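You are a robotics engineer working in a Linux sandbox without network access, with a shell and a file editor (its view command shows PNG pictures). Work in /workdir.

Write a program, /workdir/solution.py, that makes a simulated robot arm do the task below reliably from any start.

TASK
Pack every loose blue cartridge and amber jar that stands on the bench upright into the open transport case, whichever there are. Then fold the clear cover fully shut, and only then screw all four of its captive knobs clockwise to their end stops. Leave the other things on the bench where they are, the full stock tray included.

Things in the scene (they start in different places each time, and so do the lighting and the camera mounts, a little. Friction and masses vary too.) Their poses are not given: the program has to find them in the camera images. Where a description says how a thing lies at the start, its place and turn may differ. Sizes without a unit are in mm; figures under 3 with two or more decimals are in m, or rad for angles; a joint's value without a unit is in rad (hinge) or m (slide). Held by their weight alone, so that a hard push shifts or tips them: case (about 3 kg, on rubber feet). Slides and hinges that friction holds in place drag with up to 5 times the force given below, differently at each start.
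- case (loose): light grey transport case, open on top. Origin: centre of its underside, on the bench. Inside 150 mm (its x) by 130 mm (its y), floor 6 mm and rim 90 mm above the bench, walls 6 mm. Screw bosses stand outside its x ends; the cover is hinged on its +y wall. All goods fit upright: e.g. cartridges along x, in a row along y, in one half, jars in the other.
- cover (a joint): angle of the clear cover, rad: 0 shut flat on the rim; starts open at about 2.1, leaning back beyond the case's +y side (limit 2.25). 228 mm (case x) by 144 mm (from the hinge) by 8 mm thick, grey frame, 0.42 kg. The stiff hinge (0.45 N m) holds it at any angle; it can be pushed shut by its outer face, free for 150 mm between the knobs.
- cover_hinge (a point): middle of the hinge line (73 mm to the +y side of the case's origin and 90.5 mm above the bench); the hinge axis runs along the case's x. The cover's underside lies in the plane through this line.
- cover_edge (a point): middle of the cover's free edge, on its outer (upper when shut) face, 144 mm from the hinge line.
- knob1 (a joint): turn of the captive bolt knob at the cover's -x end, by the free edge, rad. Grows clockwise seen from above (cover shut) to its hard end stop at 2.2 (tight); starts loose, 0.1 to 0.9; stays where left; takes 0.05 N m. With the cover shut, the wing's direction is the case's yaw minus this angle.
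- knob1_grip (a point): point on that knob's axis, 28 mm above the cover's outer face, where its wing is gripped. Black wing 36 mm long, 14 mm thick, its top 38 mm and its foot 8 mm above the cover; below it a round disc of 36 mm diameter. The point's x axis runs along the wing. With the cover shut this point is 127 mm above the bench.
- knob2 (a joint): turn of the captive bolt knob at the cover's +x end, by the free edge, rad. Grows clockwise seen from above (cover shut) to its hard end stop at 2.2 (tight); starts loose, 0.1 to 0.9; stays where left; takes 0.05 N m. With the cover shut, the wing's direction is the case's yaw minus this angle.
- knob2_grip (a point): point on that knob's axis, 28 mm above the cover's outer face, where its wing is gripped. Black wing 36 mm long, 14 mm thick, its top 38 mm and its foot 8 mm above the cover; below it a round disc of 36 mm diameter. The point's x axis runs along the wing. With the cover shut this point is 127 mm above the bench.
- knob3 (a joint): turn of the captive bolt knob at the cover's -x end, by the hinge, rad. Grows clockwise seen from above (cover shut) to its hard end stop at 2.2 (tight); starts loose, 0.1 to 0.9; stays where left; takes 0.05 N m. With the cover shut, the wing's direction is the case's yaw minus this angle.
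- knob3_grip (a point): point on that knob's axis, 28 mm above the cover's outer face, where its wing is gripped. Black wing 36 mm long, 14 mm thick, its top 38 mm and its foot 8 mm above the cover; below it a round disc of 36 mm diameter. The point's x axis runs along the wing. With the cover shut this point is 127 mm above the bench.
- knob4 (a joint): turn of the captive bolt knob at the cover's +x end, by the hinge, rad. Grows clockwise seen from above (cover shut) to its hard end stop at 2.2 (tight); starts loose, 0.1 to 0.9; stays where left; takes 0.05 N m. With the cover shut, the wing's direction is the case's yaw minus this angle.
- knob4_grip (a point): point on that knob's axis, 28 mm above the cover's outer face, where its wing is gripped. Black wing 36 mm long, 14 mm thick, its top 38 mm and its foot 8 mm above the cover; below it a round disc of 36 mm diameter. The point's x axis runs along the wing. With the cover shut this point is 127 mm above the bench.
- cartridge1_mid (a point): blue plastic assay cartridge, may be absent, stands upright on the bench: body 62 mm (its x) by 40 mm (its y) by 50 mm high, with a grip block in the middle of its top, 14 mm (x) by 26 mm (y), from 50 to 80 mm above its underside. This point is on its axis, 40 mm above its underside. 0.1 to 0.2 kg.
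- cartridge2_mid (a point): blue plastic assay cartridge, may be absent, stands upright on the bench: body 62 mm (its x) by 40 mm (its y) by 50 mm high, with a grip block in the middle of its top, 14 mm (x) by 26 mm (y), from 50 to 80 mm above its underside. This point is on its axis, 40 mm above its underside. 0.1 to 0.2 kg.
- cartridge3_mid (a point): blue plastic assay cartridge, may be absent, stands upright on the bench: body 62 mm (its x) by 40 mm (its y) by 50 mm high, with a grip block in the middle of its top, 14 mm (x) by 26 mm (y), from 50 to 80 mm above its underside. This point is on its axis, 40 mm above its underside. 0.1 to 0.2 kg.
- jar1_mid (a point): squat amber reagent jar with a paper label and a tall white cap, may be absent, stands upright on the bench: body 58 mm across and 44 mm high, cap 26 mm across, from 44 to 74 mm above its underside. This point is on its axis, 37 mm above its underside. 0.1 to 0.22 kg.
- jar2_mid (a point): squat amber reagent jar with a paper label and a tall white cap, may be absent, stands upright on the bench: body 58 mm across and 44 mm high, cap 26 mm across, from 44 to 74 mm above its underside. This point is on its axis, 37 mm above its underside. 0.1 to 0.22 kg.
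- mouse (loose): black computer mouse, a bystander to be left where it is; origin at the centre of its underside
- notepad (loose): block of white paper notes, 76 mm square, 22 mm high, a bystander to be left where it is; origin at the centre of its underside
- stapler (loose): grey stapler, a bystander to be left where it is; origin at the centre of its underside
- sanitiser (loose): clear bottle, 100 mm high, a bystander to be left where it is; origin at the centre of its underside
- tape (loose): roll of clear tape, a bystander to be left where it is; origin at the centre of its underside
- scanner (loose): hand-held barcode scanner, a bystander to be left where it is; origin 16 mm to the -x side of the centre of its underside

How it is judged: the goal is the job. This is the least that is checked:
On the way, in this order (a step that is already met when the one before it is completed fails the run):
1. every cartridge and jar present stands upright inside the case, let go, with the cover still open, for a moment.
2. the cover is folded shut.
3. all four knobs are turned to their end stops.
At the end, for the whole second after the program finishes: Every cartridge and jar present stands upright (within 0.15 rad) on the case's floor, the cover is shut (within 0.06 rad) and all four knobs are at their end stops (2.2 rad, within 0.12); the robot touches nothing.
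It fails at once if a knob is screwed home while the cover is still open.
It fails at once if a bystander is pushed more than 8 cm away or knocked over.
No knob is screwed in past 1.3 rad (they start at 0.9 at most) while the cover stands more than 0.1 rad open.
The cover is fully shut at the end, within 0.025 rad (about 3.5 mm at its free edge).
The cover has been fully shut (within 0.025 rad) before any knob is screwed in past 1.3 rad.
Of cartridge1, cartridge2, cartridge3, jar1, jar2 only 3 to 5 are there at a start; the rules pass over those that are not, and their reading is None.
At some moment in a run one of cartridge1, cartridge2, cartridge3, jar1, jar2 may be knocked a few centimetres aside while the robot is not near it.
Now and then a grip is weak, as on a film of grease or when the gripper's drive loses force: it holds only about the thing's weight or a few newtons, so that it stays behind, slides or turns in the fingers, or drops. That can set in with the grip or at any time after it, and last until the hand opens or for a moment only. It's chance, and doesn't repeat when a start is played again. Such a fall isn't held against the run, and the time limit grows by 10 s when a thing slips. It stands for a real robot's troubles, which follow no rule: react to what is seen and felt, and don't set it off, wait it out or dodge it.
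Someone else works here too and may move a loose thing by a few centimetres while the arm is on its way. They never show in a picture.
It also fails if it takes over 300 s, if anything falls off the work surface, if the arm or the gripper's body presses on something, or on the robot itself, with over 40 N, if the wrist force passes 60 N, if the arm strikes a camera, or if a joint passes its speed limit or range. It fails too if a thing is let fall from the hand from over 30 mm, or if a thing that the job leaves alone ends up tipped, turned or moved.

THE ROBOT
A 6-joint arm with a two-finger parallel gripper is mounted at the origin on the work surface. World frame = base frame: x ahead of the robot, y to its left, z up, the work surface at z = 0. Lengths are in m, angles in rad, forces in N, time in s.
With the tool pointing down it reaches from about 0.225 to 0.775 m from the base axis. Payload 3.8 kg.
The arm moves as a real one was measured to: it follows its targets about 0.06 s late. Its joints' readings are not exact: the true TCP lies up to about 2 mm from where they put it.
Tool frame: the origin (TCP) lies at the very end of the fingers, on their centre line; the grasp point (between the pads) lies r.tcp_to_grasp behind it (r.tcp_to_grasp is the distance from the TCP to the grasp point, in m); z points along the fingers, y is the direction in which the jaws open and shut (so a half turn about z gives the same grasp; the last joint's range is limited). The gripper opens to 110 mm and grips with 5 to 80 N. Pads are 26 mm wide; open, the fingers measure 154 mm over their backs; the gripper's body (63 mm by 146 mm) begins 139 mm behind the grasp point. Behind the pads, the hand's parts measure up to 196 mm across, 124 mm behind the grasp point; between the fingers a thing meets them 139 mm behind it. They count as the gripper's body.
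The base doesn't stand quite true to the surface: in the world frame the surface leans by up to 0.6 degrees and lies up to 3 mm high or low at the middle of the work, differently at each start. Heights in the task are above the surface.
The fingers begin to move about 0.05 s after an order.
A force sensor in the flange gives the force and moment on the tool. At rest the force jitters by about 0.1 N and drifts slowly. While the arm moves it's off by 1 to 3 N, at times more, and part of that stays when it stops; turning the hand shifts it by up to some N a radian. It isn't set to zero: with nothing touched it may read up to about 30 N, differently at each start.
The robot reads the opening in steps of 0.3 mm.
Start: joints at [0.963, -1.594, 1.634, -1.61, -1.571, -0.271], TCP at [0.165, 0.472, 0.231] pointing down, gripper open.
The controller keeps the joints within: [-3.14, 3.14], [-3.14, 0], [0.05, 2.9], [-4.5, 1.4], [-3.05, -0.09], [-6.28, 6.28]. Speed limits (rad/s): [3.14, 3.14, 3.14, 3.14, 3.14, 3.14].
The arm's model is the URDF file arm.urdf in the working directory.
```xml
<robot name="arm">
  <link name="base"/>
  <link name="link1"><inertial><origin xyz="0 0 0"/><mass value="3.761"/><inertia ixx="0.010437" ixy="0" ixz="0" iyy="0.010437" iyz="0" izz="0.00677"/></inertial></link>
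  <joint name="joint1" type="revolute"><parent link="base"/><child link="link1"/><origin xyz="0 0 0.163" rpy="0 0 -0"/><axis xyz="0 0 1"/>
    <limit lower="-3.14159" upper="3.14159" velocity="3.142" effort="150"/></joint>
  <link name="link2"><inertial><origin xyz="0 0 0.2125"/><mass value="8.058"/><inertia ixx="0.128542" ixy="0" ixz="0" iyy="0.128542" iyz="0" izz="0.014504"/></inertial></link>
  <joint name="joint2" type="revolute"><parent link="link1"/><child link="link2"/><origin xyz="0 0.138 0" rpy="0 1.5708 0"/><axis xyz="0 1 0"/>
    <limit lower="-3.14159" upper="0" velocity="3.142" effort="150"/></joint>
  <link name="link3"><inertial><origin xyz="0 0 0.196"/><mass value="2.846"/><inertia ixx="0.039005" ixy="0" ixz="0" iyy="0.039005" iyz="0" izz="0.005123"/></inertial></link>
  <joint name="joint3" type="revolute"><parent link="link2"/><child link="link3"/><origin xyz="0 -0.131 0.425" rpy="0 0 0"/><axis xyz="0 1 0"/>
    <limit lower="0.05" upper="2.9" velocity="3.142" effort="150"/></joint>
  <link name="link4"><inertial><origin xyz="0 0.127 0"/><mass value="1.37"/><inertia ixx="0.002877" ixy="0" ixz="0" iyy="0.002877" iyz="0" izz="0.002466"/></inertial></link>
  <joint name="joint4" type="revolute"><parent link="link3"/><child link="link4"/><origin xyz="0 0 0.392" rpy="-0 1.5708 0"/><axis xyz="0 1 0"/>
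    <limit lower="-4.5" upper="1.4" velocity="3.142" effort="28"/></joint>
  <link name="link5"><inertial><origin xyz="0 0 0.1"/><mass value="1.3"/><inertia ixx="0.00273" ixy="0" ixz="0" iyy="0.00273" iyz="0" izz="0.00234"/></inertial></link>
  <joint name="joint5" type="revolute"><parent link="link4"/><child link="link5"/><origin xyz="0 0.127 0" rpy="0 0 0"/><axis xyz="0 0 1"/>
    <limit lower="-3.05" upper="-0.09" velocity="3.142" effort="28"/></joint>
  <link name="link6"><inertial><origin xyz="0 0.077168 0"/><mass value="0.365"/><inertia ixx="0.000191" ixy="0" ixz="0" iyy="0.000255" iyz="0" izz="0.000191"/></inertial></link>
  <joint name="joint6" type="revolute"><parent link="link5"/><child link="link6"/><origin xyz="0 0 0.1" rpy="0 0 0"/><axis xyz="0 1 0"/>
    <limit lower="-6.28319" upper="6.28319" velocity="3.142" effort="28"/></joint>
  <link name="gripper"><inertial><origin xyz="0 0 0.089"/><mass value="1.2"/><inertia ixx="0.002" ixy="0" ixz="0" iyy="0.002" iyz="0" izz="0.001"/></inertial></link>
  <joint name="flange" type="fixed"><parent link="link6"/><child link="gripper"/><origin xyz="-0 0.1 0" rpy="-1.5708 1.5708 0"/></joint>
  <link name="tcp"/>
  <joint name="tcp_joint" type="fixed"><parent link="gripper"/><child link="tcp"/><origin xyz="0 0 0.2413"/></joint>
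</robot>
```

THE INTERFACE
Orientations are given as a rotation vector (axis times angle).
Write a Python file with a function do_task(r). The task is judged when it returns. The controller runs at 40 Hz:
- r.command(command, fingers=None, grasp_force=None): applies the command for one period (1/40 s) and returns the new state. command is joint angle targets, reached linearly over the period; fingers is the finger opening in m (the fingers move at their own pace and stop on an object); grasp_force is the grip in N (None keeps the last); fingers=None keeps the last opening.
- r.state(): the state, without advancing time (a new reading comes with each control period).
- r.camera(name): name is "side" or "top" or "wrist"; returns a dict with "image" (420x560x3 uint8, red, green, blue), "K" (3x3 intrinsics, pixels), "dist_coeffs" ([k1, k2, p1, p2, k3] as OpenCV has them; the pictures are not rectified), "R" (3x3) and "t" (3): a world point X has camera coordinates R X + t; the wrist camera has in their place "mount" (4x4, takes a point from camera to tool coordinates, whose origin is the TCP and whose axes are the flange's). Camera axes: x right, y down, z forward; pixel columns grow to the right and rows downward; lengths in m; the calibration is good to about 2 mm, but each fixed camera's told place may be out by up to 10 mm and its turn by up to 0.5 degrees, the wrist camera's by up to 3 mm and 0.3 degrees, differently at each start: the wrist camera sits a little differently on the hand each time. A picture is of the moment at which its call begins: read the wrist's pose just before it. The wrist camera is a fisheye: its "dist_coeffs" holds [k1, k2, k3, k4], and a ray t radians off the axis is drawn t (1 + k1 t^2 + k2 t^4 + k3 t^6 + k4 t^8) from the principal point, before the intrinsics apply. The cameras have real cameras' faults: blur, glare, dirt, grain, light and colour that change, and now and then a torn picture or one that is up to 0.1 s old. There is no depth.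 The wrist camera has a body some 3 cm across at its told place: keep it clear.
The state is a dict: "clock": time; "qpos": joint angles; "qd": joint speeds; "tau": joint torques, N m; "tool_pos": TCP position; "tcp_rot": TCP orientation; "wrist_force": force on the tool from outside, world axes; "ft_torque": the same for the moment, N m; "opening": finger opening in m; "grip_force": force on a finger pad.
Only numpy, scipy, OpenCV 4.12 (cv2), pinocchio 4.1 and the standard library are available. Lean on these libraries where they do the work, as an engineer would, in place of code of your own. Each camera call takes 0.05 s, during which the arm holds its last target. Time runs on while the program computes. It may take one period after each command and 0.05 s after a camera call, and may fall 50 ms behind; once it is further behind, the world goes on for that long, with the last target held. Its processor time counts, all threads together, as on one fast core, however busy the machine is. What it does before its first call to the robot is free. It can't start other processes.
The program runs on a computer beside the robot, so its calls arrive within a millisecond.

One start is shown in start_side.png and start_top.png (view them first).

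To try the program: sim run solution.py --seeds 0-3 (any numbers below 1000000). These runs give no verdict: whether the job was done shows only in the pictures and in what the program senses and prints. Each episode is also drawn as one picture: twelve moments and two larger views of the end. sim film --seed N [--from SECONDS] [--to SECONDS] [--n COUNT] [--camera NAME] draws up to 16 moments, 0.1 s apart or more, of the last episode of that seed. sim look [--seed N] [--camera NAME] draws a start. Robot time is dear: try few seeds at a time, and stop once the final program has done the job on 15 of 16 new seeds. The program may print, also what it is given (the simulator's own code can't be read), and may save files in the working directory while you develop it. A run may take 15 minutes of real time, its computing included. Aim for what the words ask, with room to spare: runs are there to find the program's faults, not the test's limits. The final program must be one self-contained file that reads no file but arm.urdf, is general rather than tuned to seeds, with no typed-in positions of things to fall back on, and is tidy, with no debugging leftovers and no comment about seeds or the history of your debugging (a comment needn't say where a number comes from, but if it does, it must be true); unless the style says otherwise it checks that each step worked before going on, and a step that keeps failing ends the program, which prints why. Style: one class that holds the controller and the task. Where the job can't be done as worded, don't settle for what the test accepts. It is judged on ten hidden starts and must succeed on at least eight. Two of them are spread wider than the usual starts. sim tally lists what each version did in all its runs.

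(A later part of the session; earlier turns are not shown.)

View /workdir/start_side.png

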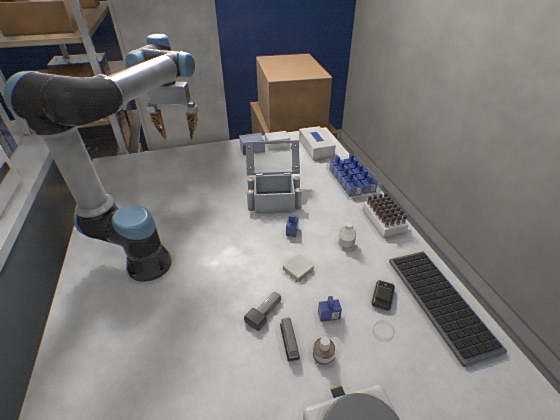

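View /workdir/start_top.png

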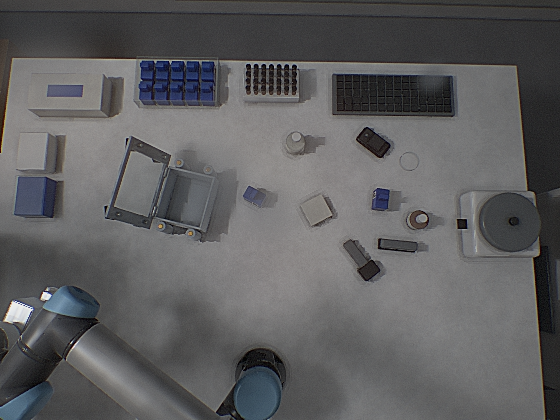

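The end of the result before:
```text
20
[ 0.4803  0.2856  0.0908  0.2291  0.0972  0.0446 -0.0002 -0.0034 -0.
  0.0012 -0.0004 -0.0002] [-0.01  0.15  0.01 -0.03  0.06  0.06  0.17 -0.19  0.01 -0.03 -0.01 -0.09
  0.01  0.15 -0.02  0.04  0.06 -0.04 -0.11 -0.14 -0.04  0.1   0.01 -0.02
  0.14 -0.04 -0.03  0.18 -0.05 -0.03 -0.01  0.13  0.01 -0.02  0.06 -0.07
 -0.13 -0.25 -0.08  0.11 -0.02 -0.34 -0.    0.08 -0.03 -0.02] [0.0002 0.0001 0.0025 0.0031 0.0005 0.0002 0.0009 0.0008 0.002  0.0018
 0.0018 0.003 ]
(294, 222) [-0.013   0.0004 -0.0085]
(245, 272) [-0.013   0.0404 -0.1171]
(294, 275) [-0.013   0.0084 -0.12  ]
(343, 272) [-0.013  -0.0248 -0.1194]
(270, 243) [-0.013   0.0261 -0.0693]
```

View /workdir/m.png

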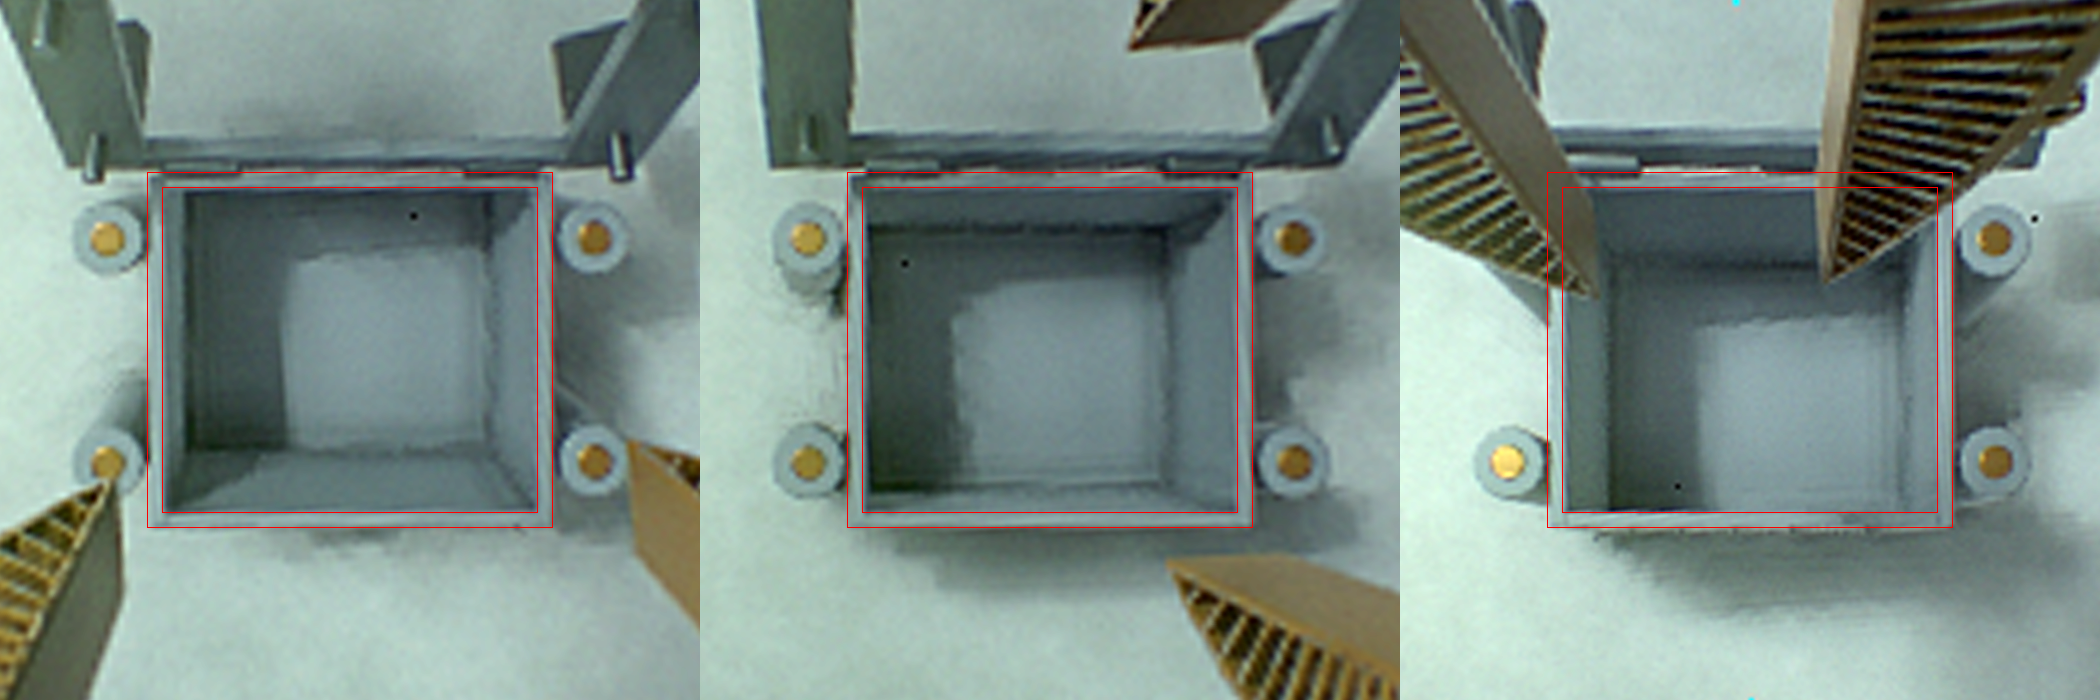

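```bash
cd /workdir; cat > e2.py <<'E'
import pickle,time,os
def do_task(r):
    out=[r.camera('top') for _ in range(5)]+[r.camera('side')]
    pickle.dump(out,open('d/top_%d.pkl'%time.time_ns(),'wb'))
E
sim run e2.py --seeds 0-15 | tail -3; python3 -c "
import pickle,cv2,numpy as np,glob
F=sorted(glob.glob('d/top_*'))
I=[np.median([c['image'] for c in pickle.load(open(f,'rb'))[:5]],0).astype('u1')[40:320,40:520,::-1] for f in F]
cv2.imwrite('m.png',np.vstack([np.hstack(I[i:i+4]) for i in range(0,16,4)]))"
```

View /workdir/m.png

```text
seed 15: ran (1.6 s)
  peaks (forces smoothed over 0.04 s; joint_speed as a share of its limit): {'wrist_N': 0.04, 'joint_speed': 0.0}
16 run
```

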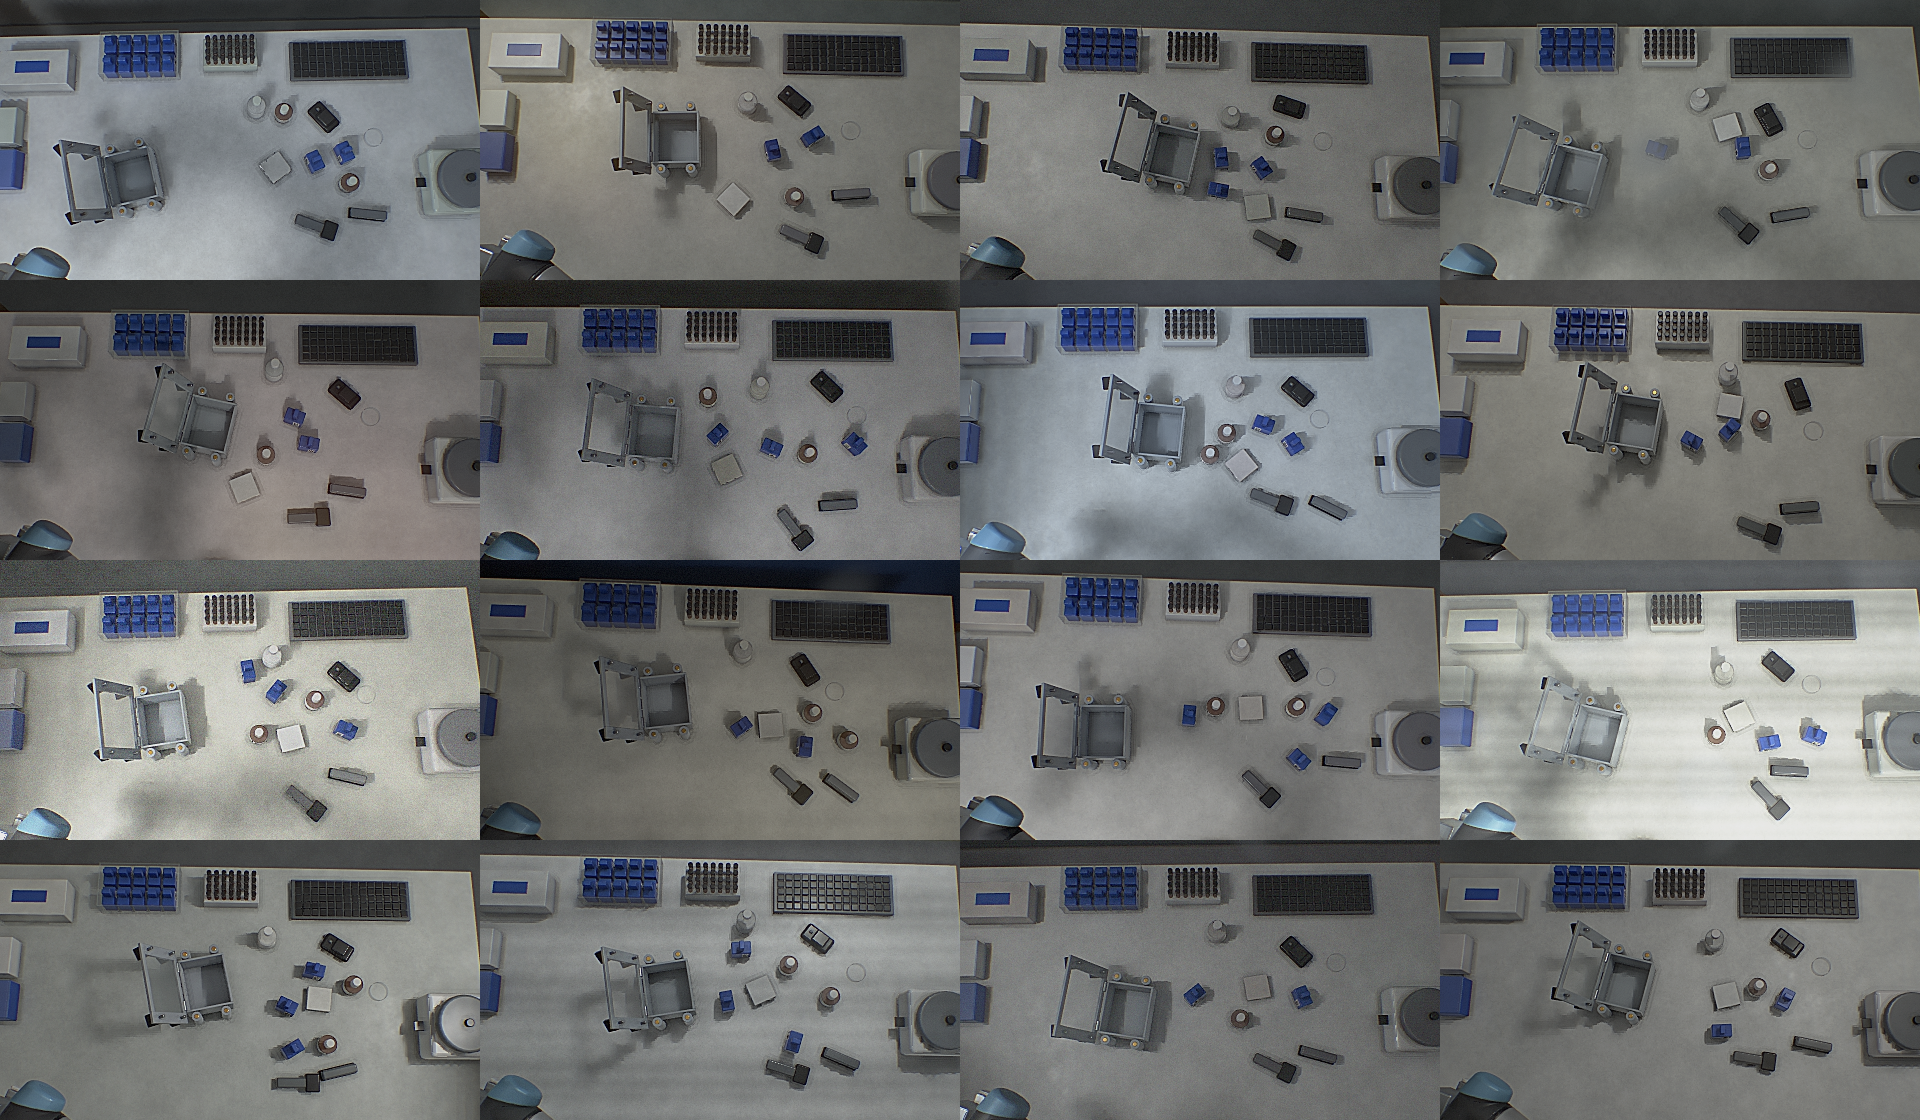

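```bash
cd /workdir; cat > p_head.py <<'E'
"""Pack cartridges and jars into the transport case, shut its cover and tighten its knobs."""
import cv2
import numpy as np
import pinocchio as pin
from scipy.optimize import least_squares

RATE = 40
REACH = (0.225, 0.79)

# The case, in its own frame.
FLOOR, RIM = 0.006, 0.090
HINGE_Y, HINGE_Z = 0.073, 0.0905
COVER_HALF, COVER_LENGTH, COVER_THICK = 0.114, 0.144, 0.008
BOLTS = np.array([[-1, -1], [1, -1], [1, 1], [-1, 1]]) * [0.0975, 0.045]
WING_TOP, WING_THICK, KNOB_STOP = 0.137, 0.014, 2.2

# The goods: height of the body, width between the jaws, weights that pick out the colour.
SHOULDER = {"cartridge": 0.050, "jar": 0.044}
NECK = {"cartridge": 0.014, "jar": 0.026}
COLOUR = {"cartridge": (-0.3, -0.7, 1.0), "jar": (1.0, -0.6, -0.4), "brass": (0.7, 0.3, -1.0),
          "grey": (0.3, 0.4, 0.3)}


class Failure(Exception):
    """A step that could not be completed."""


class CasePacker:
    """Arm controller, vision and the packing task."""

    def __init__(self, robot):
        self.robot = robot
        self.model = pin.buildModelFromUrdf("arm.urdf")
        self.data = self.model.createData()
        self.tcp = self.model.getFrameId("tcp")
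        self.mount_error = np.zeros(6)
        self.case = None            # x, y, height of the bench under it, yaw
        self.state = robot.state()
        self.q = np.array(self.state["qpos"])

    # ---------------------------------------------------------------- geometry

    @staticmethod
    def turn(yaw):
        return pin.exp3(np.array([0.0, 0.0, yaw]))

    def from_case(self, points, case=None):
        case = self.case if case is None else case
        return np.asarray(points, float) @ self.turn(case[3]).T + case[:3]

    def to_case(self, points):
        return (np.asarray(points, float) - self.case[:3]) @ self.turn(self.case[3])

    @staticmethod
    def on_cover(x, radius, out, angle):
        """Case coordinates of a cover point, `radius` from the hinge and `out` above its underside."""
        c, s = np.cos(angle), np.sin(angle)
        return np.stack(np.broadcast_arrays(x, HINGE_Y - radius * c + out * s,
                                            HINGE_Z + radius * s + out * c), -1)

E
cat > p_vis.py <<'E'
    # ---------------------------------------------------------------- cameras

    def look(self, name="wrist"):
        """A white-balanced median of three pictures taken at rest."""
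        self.hold(0.25)
        state = self.state
        shots = [self.robot.camera(name) for _ in range(3)]
        return self.make_view(shots, state)

    def make_view(self, shots, state):
        a, b, c = (shot["image"] for shot in shots)
        image = np.maximum(np.minimum(a, b), np.minimum(np.maximum(a, b), c)).astype(np.float32)
        image /= np.maximum(np.median(image[60:280:4, 140:420:4].reshape(-1, 3), axis=0), 1)
        view = dict(shots[0], image=image, tool_pos=np.array(state["tool_pos"]),
                    tool_rot=pin.exp3(np.array(state["tcp_rot"])))
        view["clear"] = self.clear_of_robot(view, state)
        return view

    def camera_pose(self, view, mount_error=None):
        """The camera's place and its rotation to the world."""
        if "mount" not in view:
            return -view["R"].T @ view["t"], view["R"].T
        error = self.mount_error if mount_error is None else mount_error
        mount, rot = view["mount"], view["tool_rot"]
        return (view["tool_pos"] + rot @ (mount[:3, 3] + error[:3]),
                rot @ pin.exp3(error[3:]) @ mount[:3, :3])

    def project(self, view, points, mount_error=None):
        origin, rot = self.camera_pose(view, mount_error)
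        x, y, z = np.moveaxis((points - origin) @ rot, -1, 0)
        k = view["dist_coeffs"]
        if "mount" in view:
            radius = np.hypot(x, y) + 1e-12
            t = np.arctan2(radius, z)
            gain = t * np.polyval([k[3], k[2], k[1], k[0], 1], t * t) / radius
            u, v = x * gain, y * gain
        else:
            x, y = x / z, y / z
            r2 = x * x + y * y
            gain = np.polyval([k[4], k[1], k[0], 1], r2)
            u = x * gain + 2 * k[2] * x * y + k[3] * (r2 + 2 * x * x)
            v = y * gain + 2 * k[3] * x * y + k[2] * (r2 + 2 * y * y)
        return np.stack([u, v], -1) * np.diag(view["K"])[:2] + view["K"][:2, 2]

    def clear_of_robot(self, view, state):
        """Mask of the pixels that the robot does not hide."""
        clear = np.ones(view["image"].shape[:2], np.float32)
        if "mount" in view:
            gap = state["opening"] / 2
            parts = [[(x * half, side * (gap + y), z) for x in (-1, 1)
                      for z, half, back in ((0.003, 0.010, 0.005), (-0.07, 0.017, 0.031), (-0.13, 0.02, 0.048))
                      for y in (-0.003, back)] for side in (-1, 1)]
            hulls = [np.array(part) @ view["tool_rot"].T + view["tool_pos"] for part in parts]
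            palm = view["tool_pos"] + view["tool_rot"] @ [-0.02, 0.05, -0.125]
            clear[int(self.project(view, palm)[1]):] = 0
        else:
            pin.framesForwardKinematics(self.model, self.data, np.array(state["qpos"]))
            chain = [joint.translation for joint in self.data.oMi] + [view["tool_pos"]]
            box = 0.075 * (2 * np.indices((2, 2, 2)).reshape(3, -1).T - 1)
            hulls = [np.vstack([a + box, b + box]) for a, b in zip(chain, chain[1:])]
        for hull in hulls:
            pixels = np.clip(self.project(view, hull), -2000, 2000).round().astype(np.int32)
            cv2.fillConvexPoly(clear, cv2.convexHull(pixels), 0)
        return clear

    def sample(self, view, points, colour):
        """The strength of a colour at a 2-D array of world points, and which of them are seen."""
        pixels = self.project(view, points).astype(np.float32)
        values = cv2.remap(view["image"], pixels, None, cv2.INTER_LINEAR) @ np.float32(COLOUR[colour])
        return values, cv2.remap(view["clear"], pixels, None, cv2.INTER_LINEAR) > 0.99

    @staticmethod
    def grid(centre, half, step):
        """Level square of world points; the first index runs along x."""
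        ticks = np.arange(-round(half / step), round(half / step) + 1) * step
        x, y = np.meshgrid(ticks, ticks, indexing="ij")
        return np.stack([x, y, np.zeros_like(x)], -1) + centre

    @staticmethod
    def in_reach(points):
        radius = np.hypot(points[..., 0], points[..., 1])
        return (radius > REACH[0]) & (radius < REACH[1]) & (points[..., 0] > 0)

    # ---------------------------------------------------------------- finding the case

    def match_bolts(self, strength, points, yaws):
        """The case pose that puts the most strength under all four bolt places."""
        step = points[1, 0, 0] - points[0, 0, 0]
        pad = int(0.11 / step) + 1
        padded = np.pad(np.sqrt(np.maximum(strength, 0)), pad)
        size, best = len(strength), (-1.0, None)
        for yaw in yaws:
            shifts = np.round(BOLTS @ self.turn(yaw)[:2, :2].T / step).astype(int) + pad
            score = sum(padded[i:i + size, j:j + size] for i, j in shifts)
            index = np.unravel_index(score.argmax(), score.shape)
            if score[index] > best[0]:
                best = (score[index], np.array([*points[index][:2], 0.0, yaw]))
        return best[1]

    def match_inserts(self, view, centre, half, yaws):
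        """Rough pose of the open case, from the brass inserts in its bosses."""
        points = self.grid(centre, half, 0.003)
        brass, seen = self.sample(view, points, "brass")
        spots = cv2.GaussianBlur(brass, (0, 0), 1.2) - cv2.GaussianBlur(brass, (0, 0), 3.0)
        seen = cv2.erode(np.uint8(seen), np.ones((3, 3))) > 0
        return self.match_bolts(spots * (seen & self.in_reach(points)), points, yaws)

    def insert_pixels(self, view, case):
        """Pixel centres of the inserts that show cleanly, by bolt number."""
        found = {}
        for number, bolt in enumerate(BOLTS):
            centre = self.from_case([*bolt, RIM], case)
            for _ in range(4):
                points = self.grid(centre, 0.012, 0.0006)
                brass, seen = self.sample(view, points, "brass")
                radius = np.linalg.norm(points - centre, axis=-1)
                brass = brass - np.median(brass[(radius > 0.0095) & (radius < 0.012)])
                peak = np.percentile(brass[radius < 0.007], 70)
                weight = np.clip(brass / max(peak, 1e-3) - 0.25, 0, 0.5) * (radius < 0.0115)
                if weight.sum() > 0:
                    centre = np.average(points.reshape(-1, 3), axis=0, weights=weight.ravel())
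            diameter = 2 * np.sqrt(2 * weight.sum() / np.pi) * 0.0006
            if peak > 0.1 and 0.011 < diameter < 0.017 and seen[radius < 0.009].all():
                found[number] = self.project(view, centre)
        return found

    def insert_misfit(self, view, pixels, case, mount_error=None):
        points = self.from_case([[*BOLTS[number], RIM] for number in pixels], case)
        return (self.project(view, points, mount_error) - list(pixels.values())).ravel()

    def cover_angle(self, view, case, angles):
        """The angle at which the outline of the cover's frame best meets edges, and how well."""
        along = np.linspace(0.03, COVER_LENGTH - 0.004, 24)
        across = np.linspace(-0.07, 0.07, 24)
        camera = (self.camera_pose(view)[0] - case[:3]) @ self.turn(case[3])
        scores = []
        for angle in angles:
            from_inside = (camera[1] - HINGE_Y) * np.sin(angle) + (camera[2] - HINGE_Z) * np.cos(angle) < 0
            far = COVER_THICK if from_inside else 0.0
            near = COVER_THICK - far
            sides = [[self.on_cover(side * (COVER_HALF + d), along, near, angle) for d in (-0.002, 0.002)]
                     for side in (-1, 1)]
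            end = [self.on_cover(across, COVER_LENGTH + d, far + d * (1 if from_inside else -1), angle)
                   for d in (-0.002, 0.002)]
            points = self.from_case(np.reshape(sides + [end], (6, -1, 3)), case)
            grey, seen = self.sample(view, points, "grey")
            step = np.clip((grey[1::2] - grey[::2]) * (seen[1::2] & seen[::2]), -0.25, 0.25)
            scores.append(np.abs(step.mean(axis=1)).sum())
        return angles[np.argmax(scores)], max(scores)

    def spot_case(self, view):
        """Rough pose of the open case anywhere in reach; its cover tells front from back."""
        case = self.match_inserts(view, [0.4, 0.0, RIM], REACH[1], np.arange(-np.pi / 2, np.pi / 2, 0.03))
        angles = np.arange(1.7, 2.3, 0.02)
        return max((case, case + [0, 0, 0, np.pi]), key=lambda c: self.cover_angle(view, c, angles)[1])

    # ---------------------------------------------------------------- finding the goods

    @staticmethod
    def outline_distance(kind, x, y):
        """Signed distance from the outline of a thing's body seen from above."""
        if kind == "jar":
            return np.hypot(x, y) - 0.029
        return np.maximum(np.abs(x) - 0.031, np.abs(y) - 0.020)

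    def spot_goods(self, view, kind, centre, half, threshold):
        """Upright things of a kind around a place on the bench: (score, position, yaw), best first."""
        step = 0.003
        points = self.grid(np.add(centre, [0, 0, SHOULDER[kind]]), half, step)
        colour, seen = self.sample(view, points, kind)
        colour *= seen
        patch = self.grid(np.zeros(3), 0.048, step)
        yaws = np.arange(0, np.pi, np.pi / 12) if kind == "cartridge" else [0.0]
        scores = []
        for yaw in yaws:
            x, y, _ = np.moveaxis(patch @ self.turn(yaw), -1, 0)
            distance = self.outline_distance(kind, x, y)
            inside = (distance < 0) & (distance > -0.014)
            around = (distance > 0.002) & (distance < 0.012)
            scores.append(cv2.filter2D(colour, -1, np.float32(inside / inside.sum() - around / around.sum())))
        score = np.max(scores, axis=0)
        peaks = (score == cv2.dilate(score, np.ones((19, 19)))) & (score > threshold) & seen & self.in_reach(points)
        found = [(score[i, j], points[i, j] - [0, 0, SHOULDER[kind]], yaws[np.argmax([s[i, j] for s in scores])])
                 for i, j in np.argwhere(peaks)]
        return sorted(found, key=lambda thing: -thing[0])

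    def fit_good(self, view, kind, position, yaw):
        """Fit the body's outline in a picture from straight above: position, yaw and share that fits."""
        if kind == "jar":
            around = np.linspace(0, 2 * np.pi, 48, endpoint=False)
            normals = np.stack([np.cos(around), np.sin(around), 0 * around], -1)
            outline = 0.029 * normals
        else:
            outline = np.array([(x, s * 0.020, 0) for s in (-1, 1) for x in np.linspace(-0.026, 0.026, 14)]
                               + [(s * 0.031, y, 0) for s in (-1, 1) for y in np.linspace(-0.015, 0.015, 10)])
            normals = np.repeat([[0, -1, 0], [0, 1, 0], [-1, 0, 0], [1, 0, 0]], [14, 14, 10, 10], axis=0)
        position = np.array(position)
        for span in (0.008, 0.005, 0.004):
            arm, normal = outline @ self.turn(yaw).T, normals @ self.turn(yaw).T
            offsets = np.arange(-span, span, 0.00025)
            points = position + [0, 0, SHOULDER[kind]] + arm[:, None] + normal[:, None] * offsets[:, None]
            colour, _ = self.sample(view, points, kind)
            fall = -np.gradient(cv2.GaussianBlur(colour, (17, 1), 3.5, borderType=cv2.BORDER_REPLICATE), axis=1)
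            edge = offsets[fall.argmax(axis=1)]
            design = np.column_stack([normal[:, :2], np.cross(arm, normal)[:, 2], np.ones(len(arm))])
            if kind == "jar":
                design[:, 2] = 0
            fit = least_squares(lambda p: design @ p - edge, np.zeros(4), jac=lambda p: design.copy(),
                                loss="soft_l1", f_scale=0.0004)
            position[:2] += fit.x[:2]
            yaw += fit.x[2]
        share = np.mean(np.abs(fit.fun) < 0.0012) if abs(fit.x[3]) < 0.0025 else 0.0
        return position, yaw, share

E
cat > t1.py <<'E'
import pickle,glob,time
exec(open('p_head.py').read()+open('p_vis.py').read())
np.set_printoptions(precision=4,suppress=True)
st=dict(qpos=np.array([0.9627,-1.5943,1.6338,-1.6103,-1.5708,-0.2713]),tool_pos=np.array([.165,.472,.231]),tcp_rot=np.array([-1.8177,2.5623,0]),opening=.11)
class R:
    def state(s): return st
P=CasePacker(R());out=[]
for f in sorted(glob.glob('d/top_*')):
    v=P.make_view(pickle.load(open(f,'rb'))[:3],st);t=time.time()
    c=P.spot_case(v);A=np.arange(1.7,2.3,.02)
    print(c,np.round(P.cover_angle(v,c,A),2),np.round(P.cover_angle(v,c+[0,0,0,np.pi],A),2),end=' ')
    im=np.clip(v['image'][...,::-1]*150*(.5+.5*v['clear'][...,None]),0,255).astype('u1').copy()
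    for b in BOLTS: cv2.circle(im,P.project(v,P.from_case([*b,RIM],c)).astype(int),5,(0,255,0))
    for k in SHOULDER:
        g=P.spot_goods(v,k,[.4,0,0],.79,.025);print(k[0],np.round([x[0] for x in g],2),end=' ')
        for x in g: cv2.circle(im,P.project(v,x[1]+[0,0,.05]).astype(int),15,(0,0,255) if k=='jar' else (255,0,0))
    print(round(time.time()-t,2));out.append(im[40:400,40:520])
cv2.imwrite('m.png',np.vstack([np.hstack(out[i:i+4]) for i in range(0,16,4)]))
L=pickle.load(open('d/e1.pkl','rb'))
for c in L[2:8]:
    v=P.make_view([c]*3,c['state']);cs=P.match_inserts(v,[.48,.28,RIM],.18,np.arange(-.2,.6,.02));print(cs,P.insert_pixels(v,cs).keys(),P.cover_angle(v,np.array([.4803,.2856,0,.229]),np.arange(1.7,2.3,.01)))
for c in L[8:16]:
    v=P.make_view([c]*3,c['state']);o=P.camera_pose(v)[0];o[2]=0
    for k in SHOULDER:
        for g in P.spot_goods(v,k,o,.12,.04): print(k,round(g[0],2),(g[1]-o)[:2],P.fit_good(v,k,g[1],g[2]))
E
python3 t1.py
```

View /workdir/m.png

```text
[0.475  0.297  0.     0.2292] [2.04 0.52] [1.84 0.18] c [0.37 0.36 0.07 0.07 0.06 0.05 0.05 0.04 0.04 0.03 0.03 0.03 0.03 0.03
 0.03 0.03 0.03 0.03 0.03 0.03 0.03 0.03 0.03] j [0.13 0.12 0.11 0.07 0.06 0.05 0.05 0.05 0.05 0.05 0.05 0.04 0.04 0.04
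 0.03 0.03 0.03 0.03 0.03 0.03 0.03] 0.34
[0.568  0.111  0.     0.0192] [2.   0.41] [1.9  0.12] c [0.34 0.34 0.05 0.05 0.05 0.05 0.05 0.05 0.05 0.05 0.05 0.04 0.04 0.04
 0.04 0.04 0.03 0.03 0.03 0.03 0.03 0.03 0.03 0.03] j [0.1  0.06 0.05 0.05 0.05 0.05 0.05 0.04 0.04 0.04 0.04 0.04 0.04 0.04
 0.04 0.04 0.04 0.04 0.04 0.03 0.03 0.03 0.03 0.03 0.03] 0.29
[ 0.553   0.036   0.     -0.1908] [2.06 0.6 ] [2.24 0.09] c [0.33 0.33 0.32 0.06 0.06 0.05 0.05 0.05 0.05 0.05 0.04 0.04 0.04 0.04
 0.03 0.03 0.03 0.03 0.03 0.03 0.03 0.03] j [0.11 0.1  0.06 0.05 0.05 0.05 0.05 0.05 0.05 0.04 0.04 0.04 0.04 0.04
 0.04 0.04 0.03 0.03 0.03 0.03 0.03 0.03 0.03 0.03] 0.29
[ 0.484   0.267   0.     -0.2508] [2.1  0.67] [1.8 0.3] c [0.41 0.13 0.06 0.06 0.06 0.05 0.05 0.05 0.05 0.05 0.05 0.05 0.04 0.04
 0.03 0.03 0.03 0.03 0.03 0.03 0.03 0.03] j [0.1  0.07 0.06 0.05 0.05 0.05 0.05 0.04 0.04 0.04 0.04 0.03 0.03 0.03
 0.03 0.03 0.03] 0.27
[ 0.571   0.066   0.     -0.2208] [2.08 0.49] [2.16 0.1 ] c [0.36 0.34 0.06 0.05 0.04 0.04 0.04 0.03 0.03 0.03 0.03 0.03 0.03 0.03
 0.03 0.03 0.03 0.03] j [0.11 0.07 0.07 0.06 0.05 0.05 0.04 0.04 0.04 0.04 0.04 0.04 0.04 0.04
 0.04 0.04 0.03 0.03 0.03 0.03 0.03 0.03 0.03] 0.28
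[ 0.547   0.15    0.     -0.0708] [2.22 0.49] [1.72 0.18] c [0.39 0.35 0.35 0.07 0.05 0.04 0.04 0.04 0.04 0.04 0.04 0.03 0.03 0.03
 0.03 0.03 0.03 0.03 0.03 0.03 0.03 0.03 0.03] j [0.14 0.14 0.06 0.06 0.06 0.05 0.05 0.05 0.05 0.05 0.05 0.05 0.04 0.04
 0.04 0.04 0.03 0.03 0.03 0.03 0.03 0.03 0.03 0.03 0.03 0.03] 0.27
[ 0.544   0.072   0.     -0.1308] [1.9  0.53] [1.94 0.25] c [0.35 0.34 0.05 0.05 0.05 0.04 0.04 0.04 0.04 0.04 0.04 0.03 0.03 0.03
 0.03 0.03 0.03 0.03] j [0.09 0.09 0.08 0.06 0.05 0.05 0.05 0.05 0.05 0.03 0.03 0.03 0.03 0.03
 0.03 0.03 0.03 0.03] 0.25
[ 0.574   0.114   0.     -0.1308] [2.04 0.53] [1.7  0.12] c [0.35 0.35 0.05 0.05 0.05 0.04 0.04 0.04 0.04 0.04 0.04 0.03 0.03 0.03
 0.03 0.03 0.03 0.03 0.03 0.03] j [0.09 0.06 0.05 0.05 0.05 0.05 0.04 0.04 0.04 0.04 0.04 0.04 0.04 0.03
 0.03 0.03 0.03 0.03 0.03 0.03] 0.26
[0.547  0.195  0.     0.1392] [2.1  0.68] [2.02 0.22] c [0.37 0.36 0.34 0.07 0.07 0.06 0.05 0.05 0.05 0.05 0.05 0.05 0.05 0.04
 0.04 0.04 0.04 0.04 0.04 0.04 0.04 0.04 0.04 0.03 0.03 0.03 0.03 0.03
 0.03 0.03] j [0.12 0.11 0.09 0.06 0.06 0.06 0.05 0.05 0.05 0.05 0.04 0.04 0.04 0.04
 0.04 0.04 0.04 0.04 0.03 0.03 0.03 0.03 0.03 0.03 0.03 0.03 0.03] 0.29
[0.574  0.105  0.     0.1392] [2.12 0.39] [2.08 0.04] c [0.35 0.32 0.05 0.05 0.05 0.05 0.04 0.04 0.04 0.04 0.04 0.04 0.04 0.04
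 0.03 0.03 0.03 0.03 0.03 0.03] j [0.12 0.12 0.05 0.05 0.04 0.04 0.04 0.04 0.04 0.04 0.04 0.04 0.04 0.03
 0.03 0.03 0.03 0.03 0.03 0.03 0.03 0.03 0.03 0.03] 0.26
[0.457  0.24   0.     0.0192] [1.94 0.62] [1.7  0.25] c [0.4  0.37 0.37 0.07 0.07 0.06 0.06 0.05 0.05 0.04 0.04 0.04 0.04 0.04
 0.03 0.03 0.03 0.03 0.03 0.03 0.03] j [0.13 0.12 0.07 0.07 0.06 0.06 0.06 0.05 0.05 0.05 0.05 0.05 0.04 0.04
 0.04 0.04 0.04 0.04 0.04 0.04 0.04 0.04 0.03 0.03 0.03 0.03 0.03] 0.25
[ 0.469   0.228   0.     -0.2208] [1.94 0.35] [1.78 0.27] c [0.41 0.37 0.05 0.04 0.04 0.04 0.03 0.03 0.03 0.03 0.03 0.03 0.03 0.03
 0.03 0.03 0.03 0.03 0.03] j [0.11 0.06 0.06 0.06 0.06 0.05 0.05 0.05 0.04 0.04 0.04 0.03 0.03] 0.25
[0.574  0.06   0.     0.1992] [2.18 0.47] [2.28 0.08] c [0.39 0.38 0.36 0.07 0.05 0.05 0.04 0.04 0.04 0.04 0.04 0.04 0.04 0.04
 0.03 0.03 0.03 0.03 0.03 0.03 0.03 0.03] j [0.15 0.15 0.07 0.06 0.06 0.06 0.05 0.05 0.05 0.05 0.05 0.05 0.05 0.05
 0.04 0.04 0.04 0.04 0.04 0.04 0.03 0.03 0.03 0.03 0.03 0.03 0.03] 0.25
[0.532  0.117  0.     0.1992] [2.08 0.61] [2.28 0.09] c [0.33 0.3  0.3  0.05 0.05 0.05 0.05 0.05 0.04 0.04 0.04 0.04 0.03 0.03
 0.03 0.03 0.03 0.03 0.03 0.03 0.03 0.03 0.03 0.03 0.03] j [0.11 0.09 0.05 0.05 0.05 0.05 0.05 0.04 0.04 0.04 0.04 0.04 0.04 0.04
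 0.04 0.04 0.03 0.03 0.03 0.03 0.03 0.03 0.03 0.03 0.03] 0.26
[ 0.493   0.192   0.     -0.1608] [2.06 0.7 ] [1.72 0.43] c [0.31 0.3  0.06 0.05 0.05 0.05 0.05 0.05 0.05 0.05 0.04 0.04 0.04 0.04
 0.04 0.04 0.04 0.03 0.03 0.03 0.03 0.03 0.03 0.03 0.03 0.03] j [0.1  0.06 0.06 0.05 0.05 0.05 0.05 0.05 0.04 0.04 0.04 0.04 0.04 0.04
 0.03 0.03 0.03 0.03 0.03 0.03] 0.28
[ 0.562   0.147   0.     -0.2208] [2.04 0.59] [1.74 0.35] c [0.35 0.3  0.05 0.05 0.04 0.03 0.03 0.03 0.03 0.03 0.03 0.03 0.03 0.03] j [0.08 0.06 0.05 0.04 0.04 0.04 0.04 0.04 0.04 0.04 0.04 0.04 0.03 0.03
 0.03 0.03 0.03 0.03 0.03 0.03] 0.28
[0.477 0.286 0.    0.24 ] dict_keys([1, 2, 3]) (np.float64(1.9700000000000002), np.float32(0.5008725))
[0.483 0.283 0.    0.24 ] dict_keys([0, 1, 2, 3]) (np.float64(1.9600000000000002), np.float32(0.3928702))
[0.483 0.286 0.    0.24 ] dict_keys([0, 1, 2, 3]) (np.float64(2.24), np.float32(0.13541667))
[0.483 0.286 0.    0.24 ] dict_keys([0, 1, 2]) (np.float64(1.7), np.float32(0.0))
[0.504 0.199 0.    0.24 ] dict_keys([2, 3]) (np.float64(1.7), np.float32(0.0))
[0.483 0.286 0.    0.24 ] dict_keys([0, 1, 2, 3]) (np.float64(2.2800000000000002), np.float32(0.03125))
cartridge 0.37 [ 0.024 -0.033] (array([ 0.558, -0.377,  0.   ]), np.float64(0.3819593805137088), np.float64(1.0))
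cartridge 0.35 [-0.003  0.06 ] (array([ 0.5307, -0.2822,  0.    ]), np.float64(0.39879356131080557), np.float64(1.0))
jar 0.15 [-0.072 -0.042] (array([ 0.4619, -0.3863,  0.    ]), np.float64(0.0031085062478083633), np.float64(0.9791666666666666))
jar 0.1 [0.012 0.015] (array([ 0.5441, -0.3277,  0.    ]), np.float64(-0.0004117306669044117), np.float64(0.375))
jar 0.06 [-0.033 -0.051] (array([ 0.5022, -0.3949,  0.    ]), np.float64(0.00048004924773192576), np.float64(0.375))
jar 0.06 [ 0.045 -0.075] (array([ 0.58  , -0.4198,  0.    ]), np.float64(0.0010282142101315434), np.float64(0.375))
jar 0.06 [-0.021  0.105] (array([ 0.5112, -0.2383,  0.    ]), np.float64(-0.0024402568105932523), np.float64(0.4375))
jar 0.06 [ 0.081 -0.012] (array([ 0.6125, -0.3563,  0.    ]), np.float64(-0.002144582714131046), np.float64(0.4375))
jar 0.05 [0.051 0.087] (array([ 0.5827, -0.2552,  0.    ]), np.float64(0.0009937020054654364), np.float64(0.2708333333333333))
jar 0.05 [-0.057  0.039] (array([ 0.4772, -0.3069,  0.    ]), np.float64(0.0), np.float64(0.4375))
cartridge 0.36 [ 0.024 -0.033] (array([ 0.5581, -0.377 ,  0.    ]), np.float64(0.3769351321253065), np.float64(1.0))
cartridge 0.36 [-0.003  0.06 ] (array([ 0.5307, -0.2823,  0.    ]), np.float64(0.38825071867467975), np.float64(0.9583333333333334))
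jar 0.15 [-0.072 -0.042] (array([ 0.4627, -0.386 ,  0.    ]), np.float64(-0.00024396100475985484), np.float64(0.9791666666666666))
jar 0.1 [0.009 0.012] (array([ 0.5418, -0.3314,  0.    ]), np.float64(0.0009165820677177459), np.float64(0.4375))
jar 0.06 [-0.033 -0.048] (array([ 0.5011, -0.3897,  0.    ]), np.float64(6.972145873268879e-05), np.float64(0.375))
jar 0.06 [ 0.042 -0.078] (array([ 0.574, -0.422,  0.   ]), np.float64(-0.0005296147957246174), np.float64(0.3541666666666667))
jar 0.06 [0.003 0.12 ] (array([ 0.5372, -0.2278,  0.    ]), np.float64(-0.000122107022754027), np.float64(0.2708333333333333))
jar 0.05 [ 0.081 -0.012] (array([ 0.6139, -0.357 ,  0.    ]), np.float64(3.0510611665114525e-05), np.float64(0.4375))
jar 0.05 [0.051 0.087] (array([ 0.5826, -0.2558,  0.    ]), np.float64(0.002388451512813005), np.float64(0.4166666666666667))
jar 0.05 [-0.057  0.039] (array([ 0.478 , -0.3051,  0.    ]), np.float64(0.00012239593686914552), np.float64(0.4583333333333333))
cartridge 0.36 [-0.003  0.06 ] (array([ 0.5583, -0.3782,  0.    ]), np.float64(0.3747357956424163), np.float64(1.0))
jar 0.12 [-0.099  0.051] (array([ 0.4626, -0.388 ,  0.    ]), np.float64(-0.0019552693899593425), np.float64(0.9583333333333334))
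jar 0.07 [-0.06   0.045] (array([ 0.4996, -0.3935,  0.    ]), np.float64(-0.0009126074168350447), np.float64(0.4791666666666667))
jar 0.06 [0.015 0.018] (array([ 0.5722, -0.4229,  0.    ]), np.float64(0.0008602262106438966), np.float64(0.2916666666666667))
jar 0.06 [-0.015  0.105] (array([ 0.5454, -0.3339,  0.    ]), np.float64(0.0009937305246171177), np.float64(0.4375))
jar 0.06 [0.054 0.081] (array([ 0.6144, -0.3568,  0.    ]), np.float64(0.9999385432163626), np.float64(0.4375))
cartridge 0.36 [-0.003  0.06 ] (array([ 0.5583, -0.3784,  0.    ]), np.float64(0.3819411092848651), np.float64(0.9583333333333334))
cartridge 0.04 [-0.108  0.006] (array([ 0.4527, -0.4337,  0.    ]), np.float64(2.7565620296131885), np.float64(0.3958333333333333))
jar 0.12 [-0.096  0.051] (array([ 0.4632, -0.3883,  0.    ]), np.float64(-0.00047059110184775676), np.float64(0.9375))
jar 0.07 [-0.06   0.045] (array([ 0.501 , -0.3914,  0.    ]), np.float64(0.00032170368297956223), np.float64(0.5))
jar 0.06 [0.015 0.018] (array([ 0.5775, -0.4206,  0.    ]), np.float64(-3.678219219252889e-06), np.float64(0.4583333333333333))
jar 0.05 [0.054 0.084] (array([ 0.6115, -0.354 ,  0.    ]), np.float64(0.9998179438614271), np.float64(0.22916666666666666))
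jar 0.05 [0.006 0.12 ] (array([ 0.5691, -0.319 ,  0.    ]), np.float64(-1.001135203166913), np.float64(0.375))
cartridge 0.31 [0.09  0.069] (array([ 0.5572, -0.3778,  0.    ]), np.float64(0.374940004806969), np.float64(0.9791666666666666))
jar 0.16 [-0.003  0.063] (array([ 0.4606, -0.3875,  0.    ]), np.float64(0.0019447672102446318), np.float64(1.0))
jar 0.12 [0.087 0.12 ] (array([ 0.5484, -0.3303,  0.    ]), np.float64(-0.00024148418474001523), np.float64(0.3125))
jar 0.09 [0.12 0.03] (array([ 0.5852, -0.4185,  0.    ]), np.float64(-1.0007321833009244), np.float64(0.3541666666666667))
jar 0.05 [0.036 0.057] (array([ 0.5019, -0.3943,  0.    ]), np.float64(-1.693986118020817e-05), np.float64(0.3333333333333333))
cartridge 0.31 [0.09  0.069] (array([ 0.557 , -0.3781,  0.    ]), np.float64(0.37325718727437823), np.float64(1.0))
jar 0.16 [-0.003  0.063] (array([ 0.4608, -0.3879,  0.    ]), np.float64(0.0019530827786355535), np.float64(1.0))
jar 0.12 [0.087 0.12 ] (array([ 0.551 , -0.3294,  0.    ]), np.float64(0.001077640285346769), np.float64(0.4375))
jar 0.09 [0.12 0.03] (array([ 0.5854, -0.4176,  0.    ]), np.float64(0.9999411940277774), np.float64(0.375))
jar 0.05 [0.036 0.054] (array([ 0.5019, -0.3918,  0.    ]), np.float64(1.7030271091941018e-05), np.float64(0.4583333333333333))
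cartridge 0.26 [-0.12 -0.12] (array([ 0.5741, -0.3794,  0.    ]), np.float64(1.4827734010853983), np.float64(0.3958333333333333))
jar 0.16 [0.003 0.066] (array([ 0.6961, -0.1895,  0.    ]), np.float64(-0.00018269277316949124), np.float64(1.0))
jar 0.05 [-0.075 -0.12 ] (array([ 0.6166, -0.3719,  0.    ]), np.float64(0.0002814243092755986), np.float64(0.4166666666666667))
cartridge 0.22 [-0.114 -0.12 ] (array([ 0.586 , -0.3758,  0.    ]), np.float64(1.615816942424764), np.float64(0.4166666666666667))
cartridge 0.04 [-0.108 -0.039] (array([ 0.5888, -0.2912,  0.    ]), np.float64(1.5065545654636978), np.float64(0.375))
jar 0.16 [0.003 0.066] (array([ 0.6961, -0.1896,  0.    ]), np.float64(-0.00025252220902547513), np.float64(1.0))
jar 0.06 [-0.063 -0.12 ] (array([ 0.633 , -0.3701,  0.    ]), np.float64(0.0002454446095488746), np.float64(0.4583333333333333))
```

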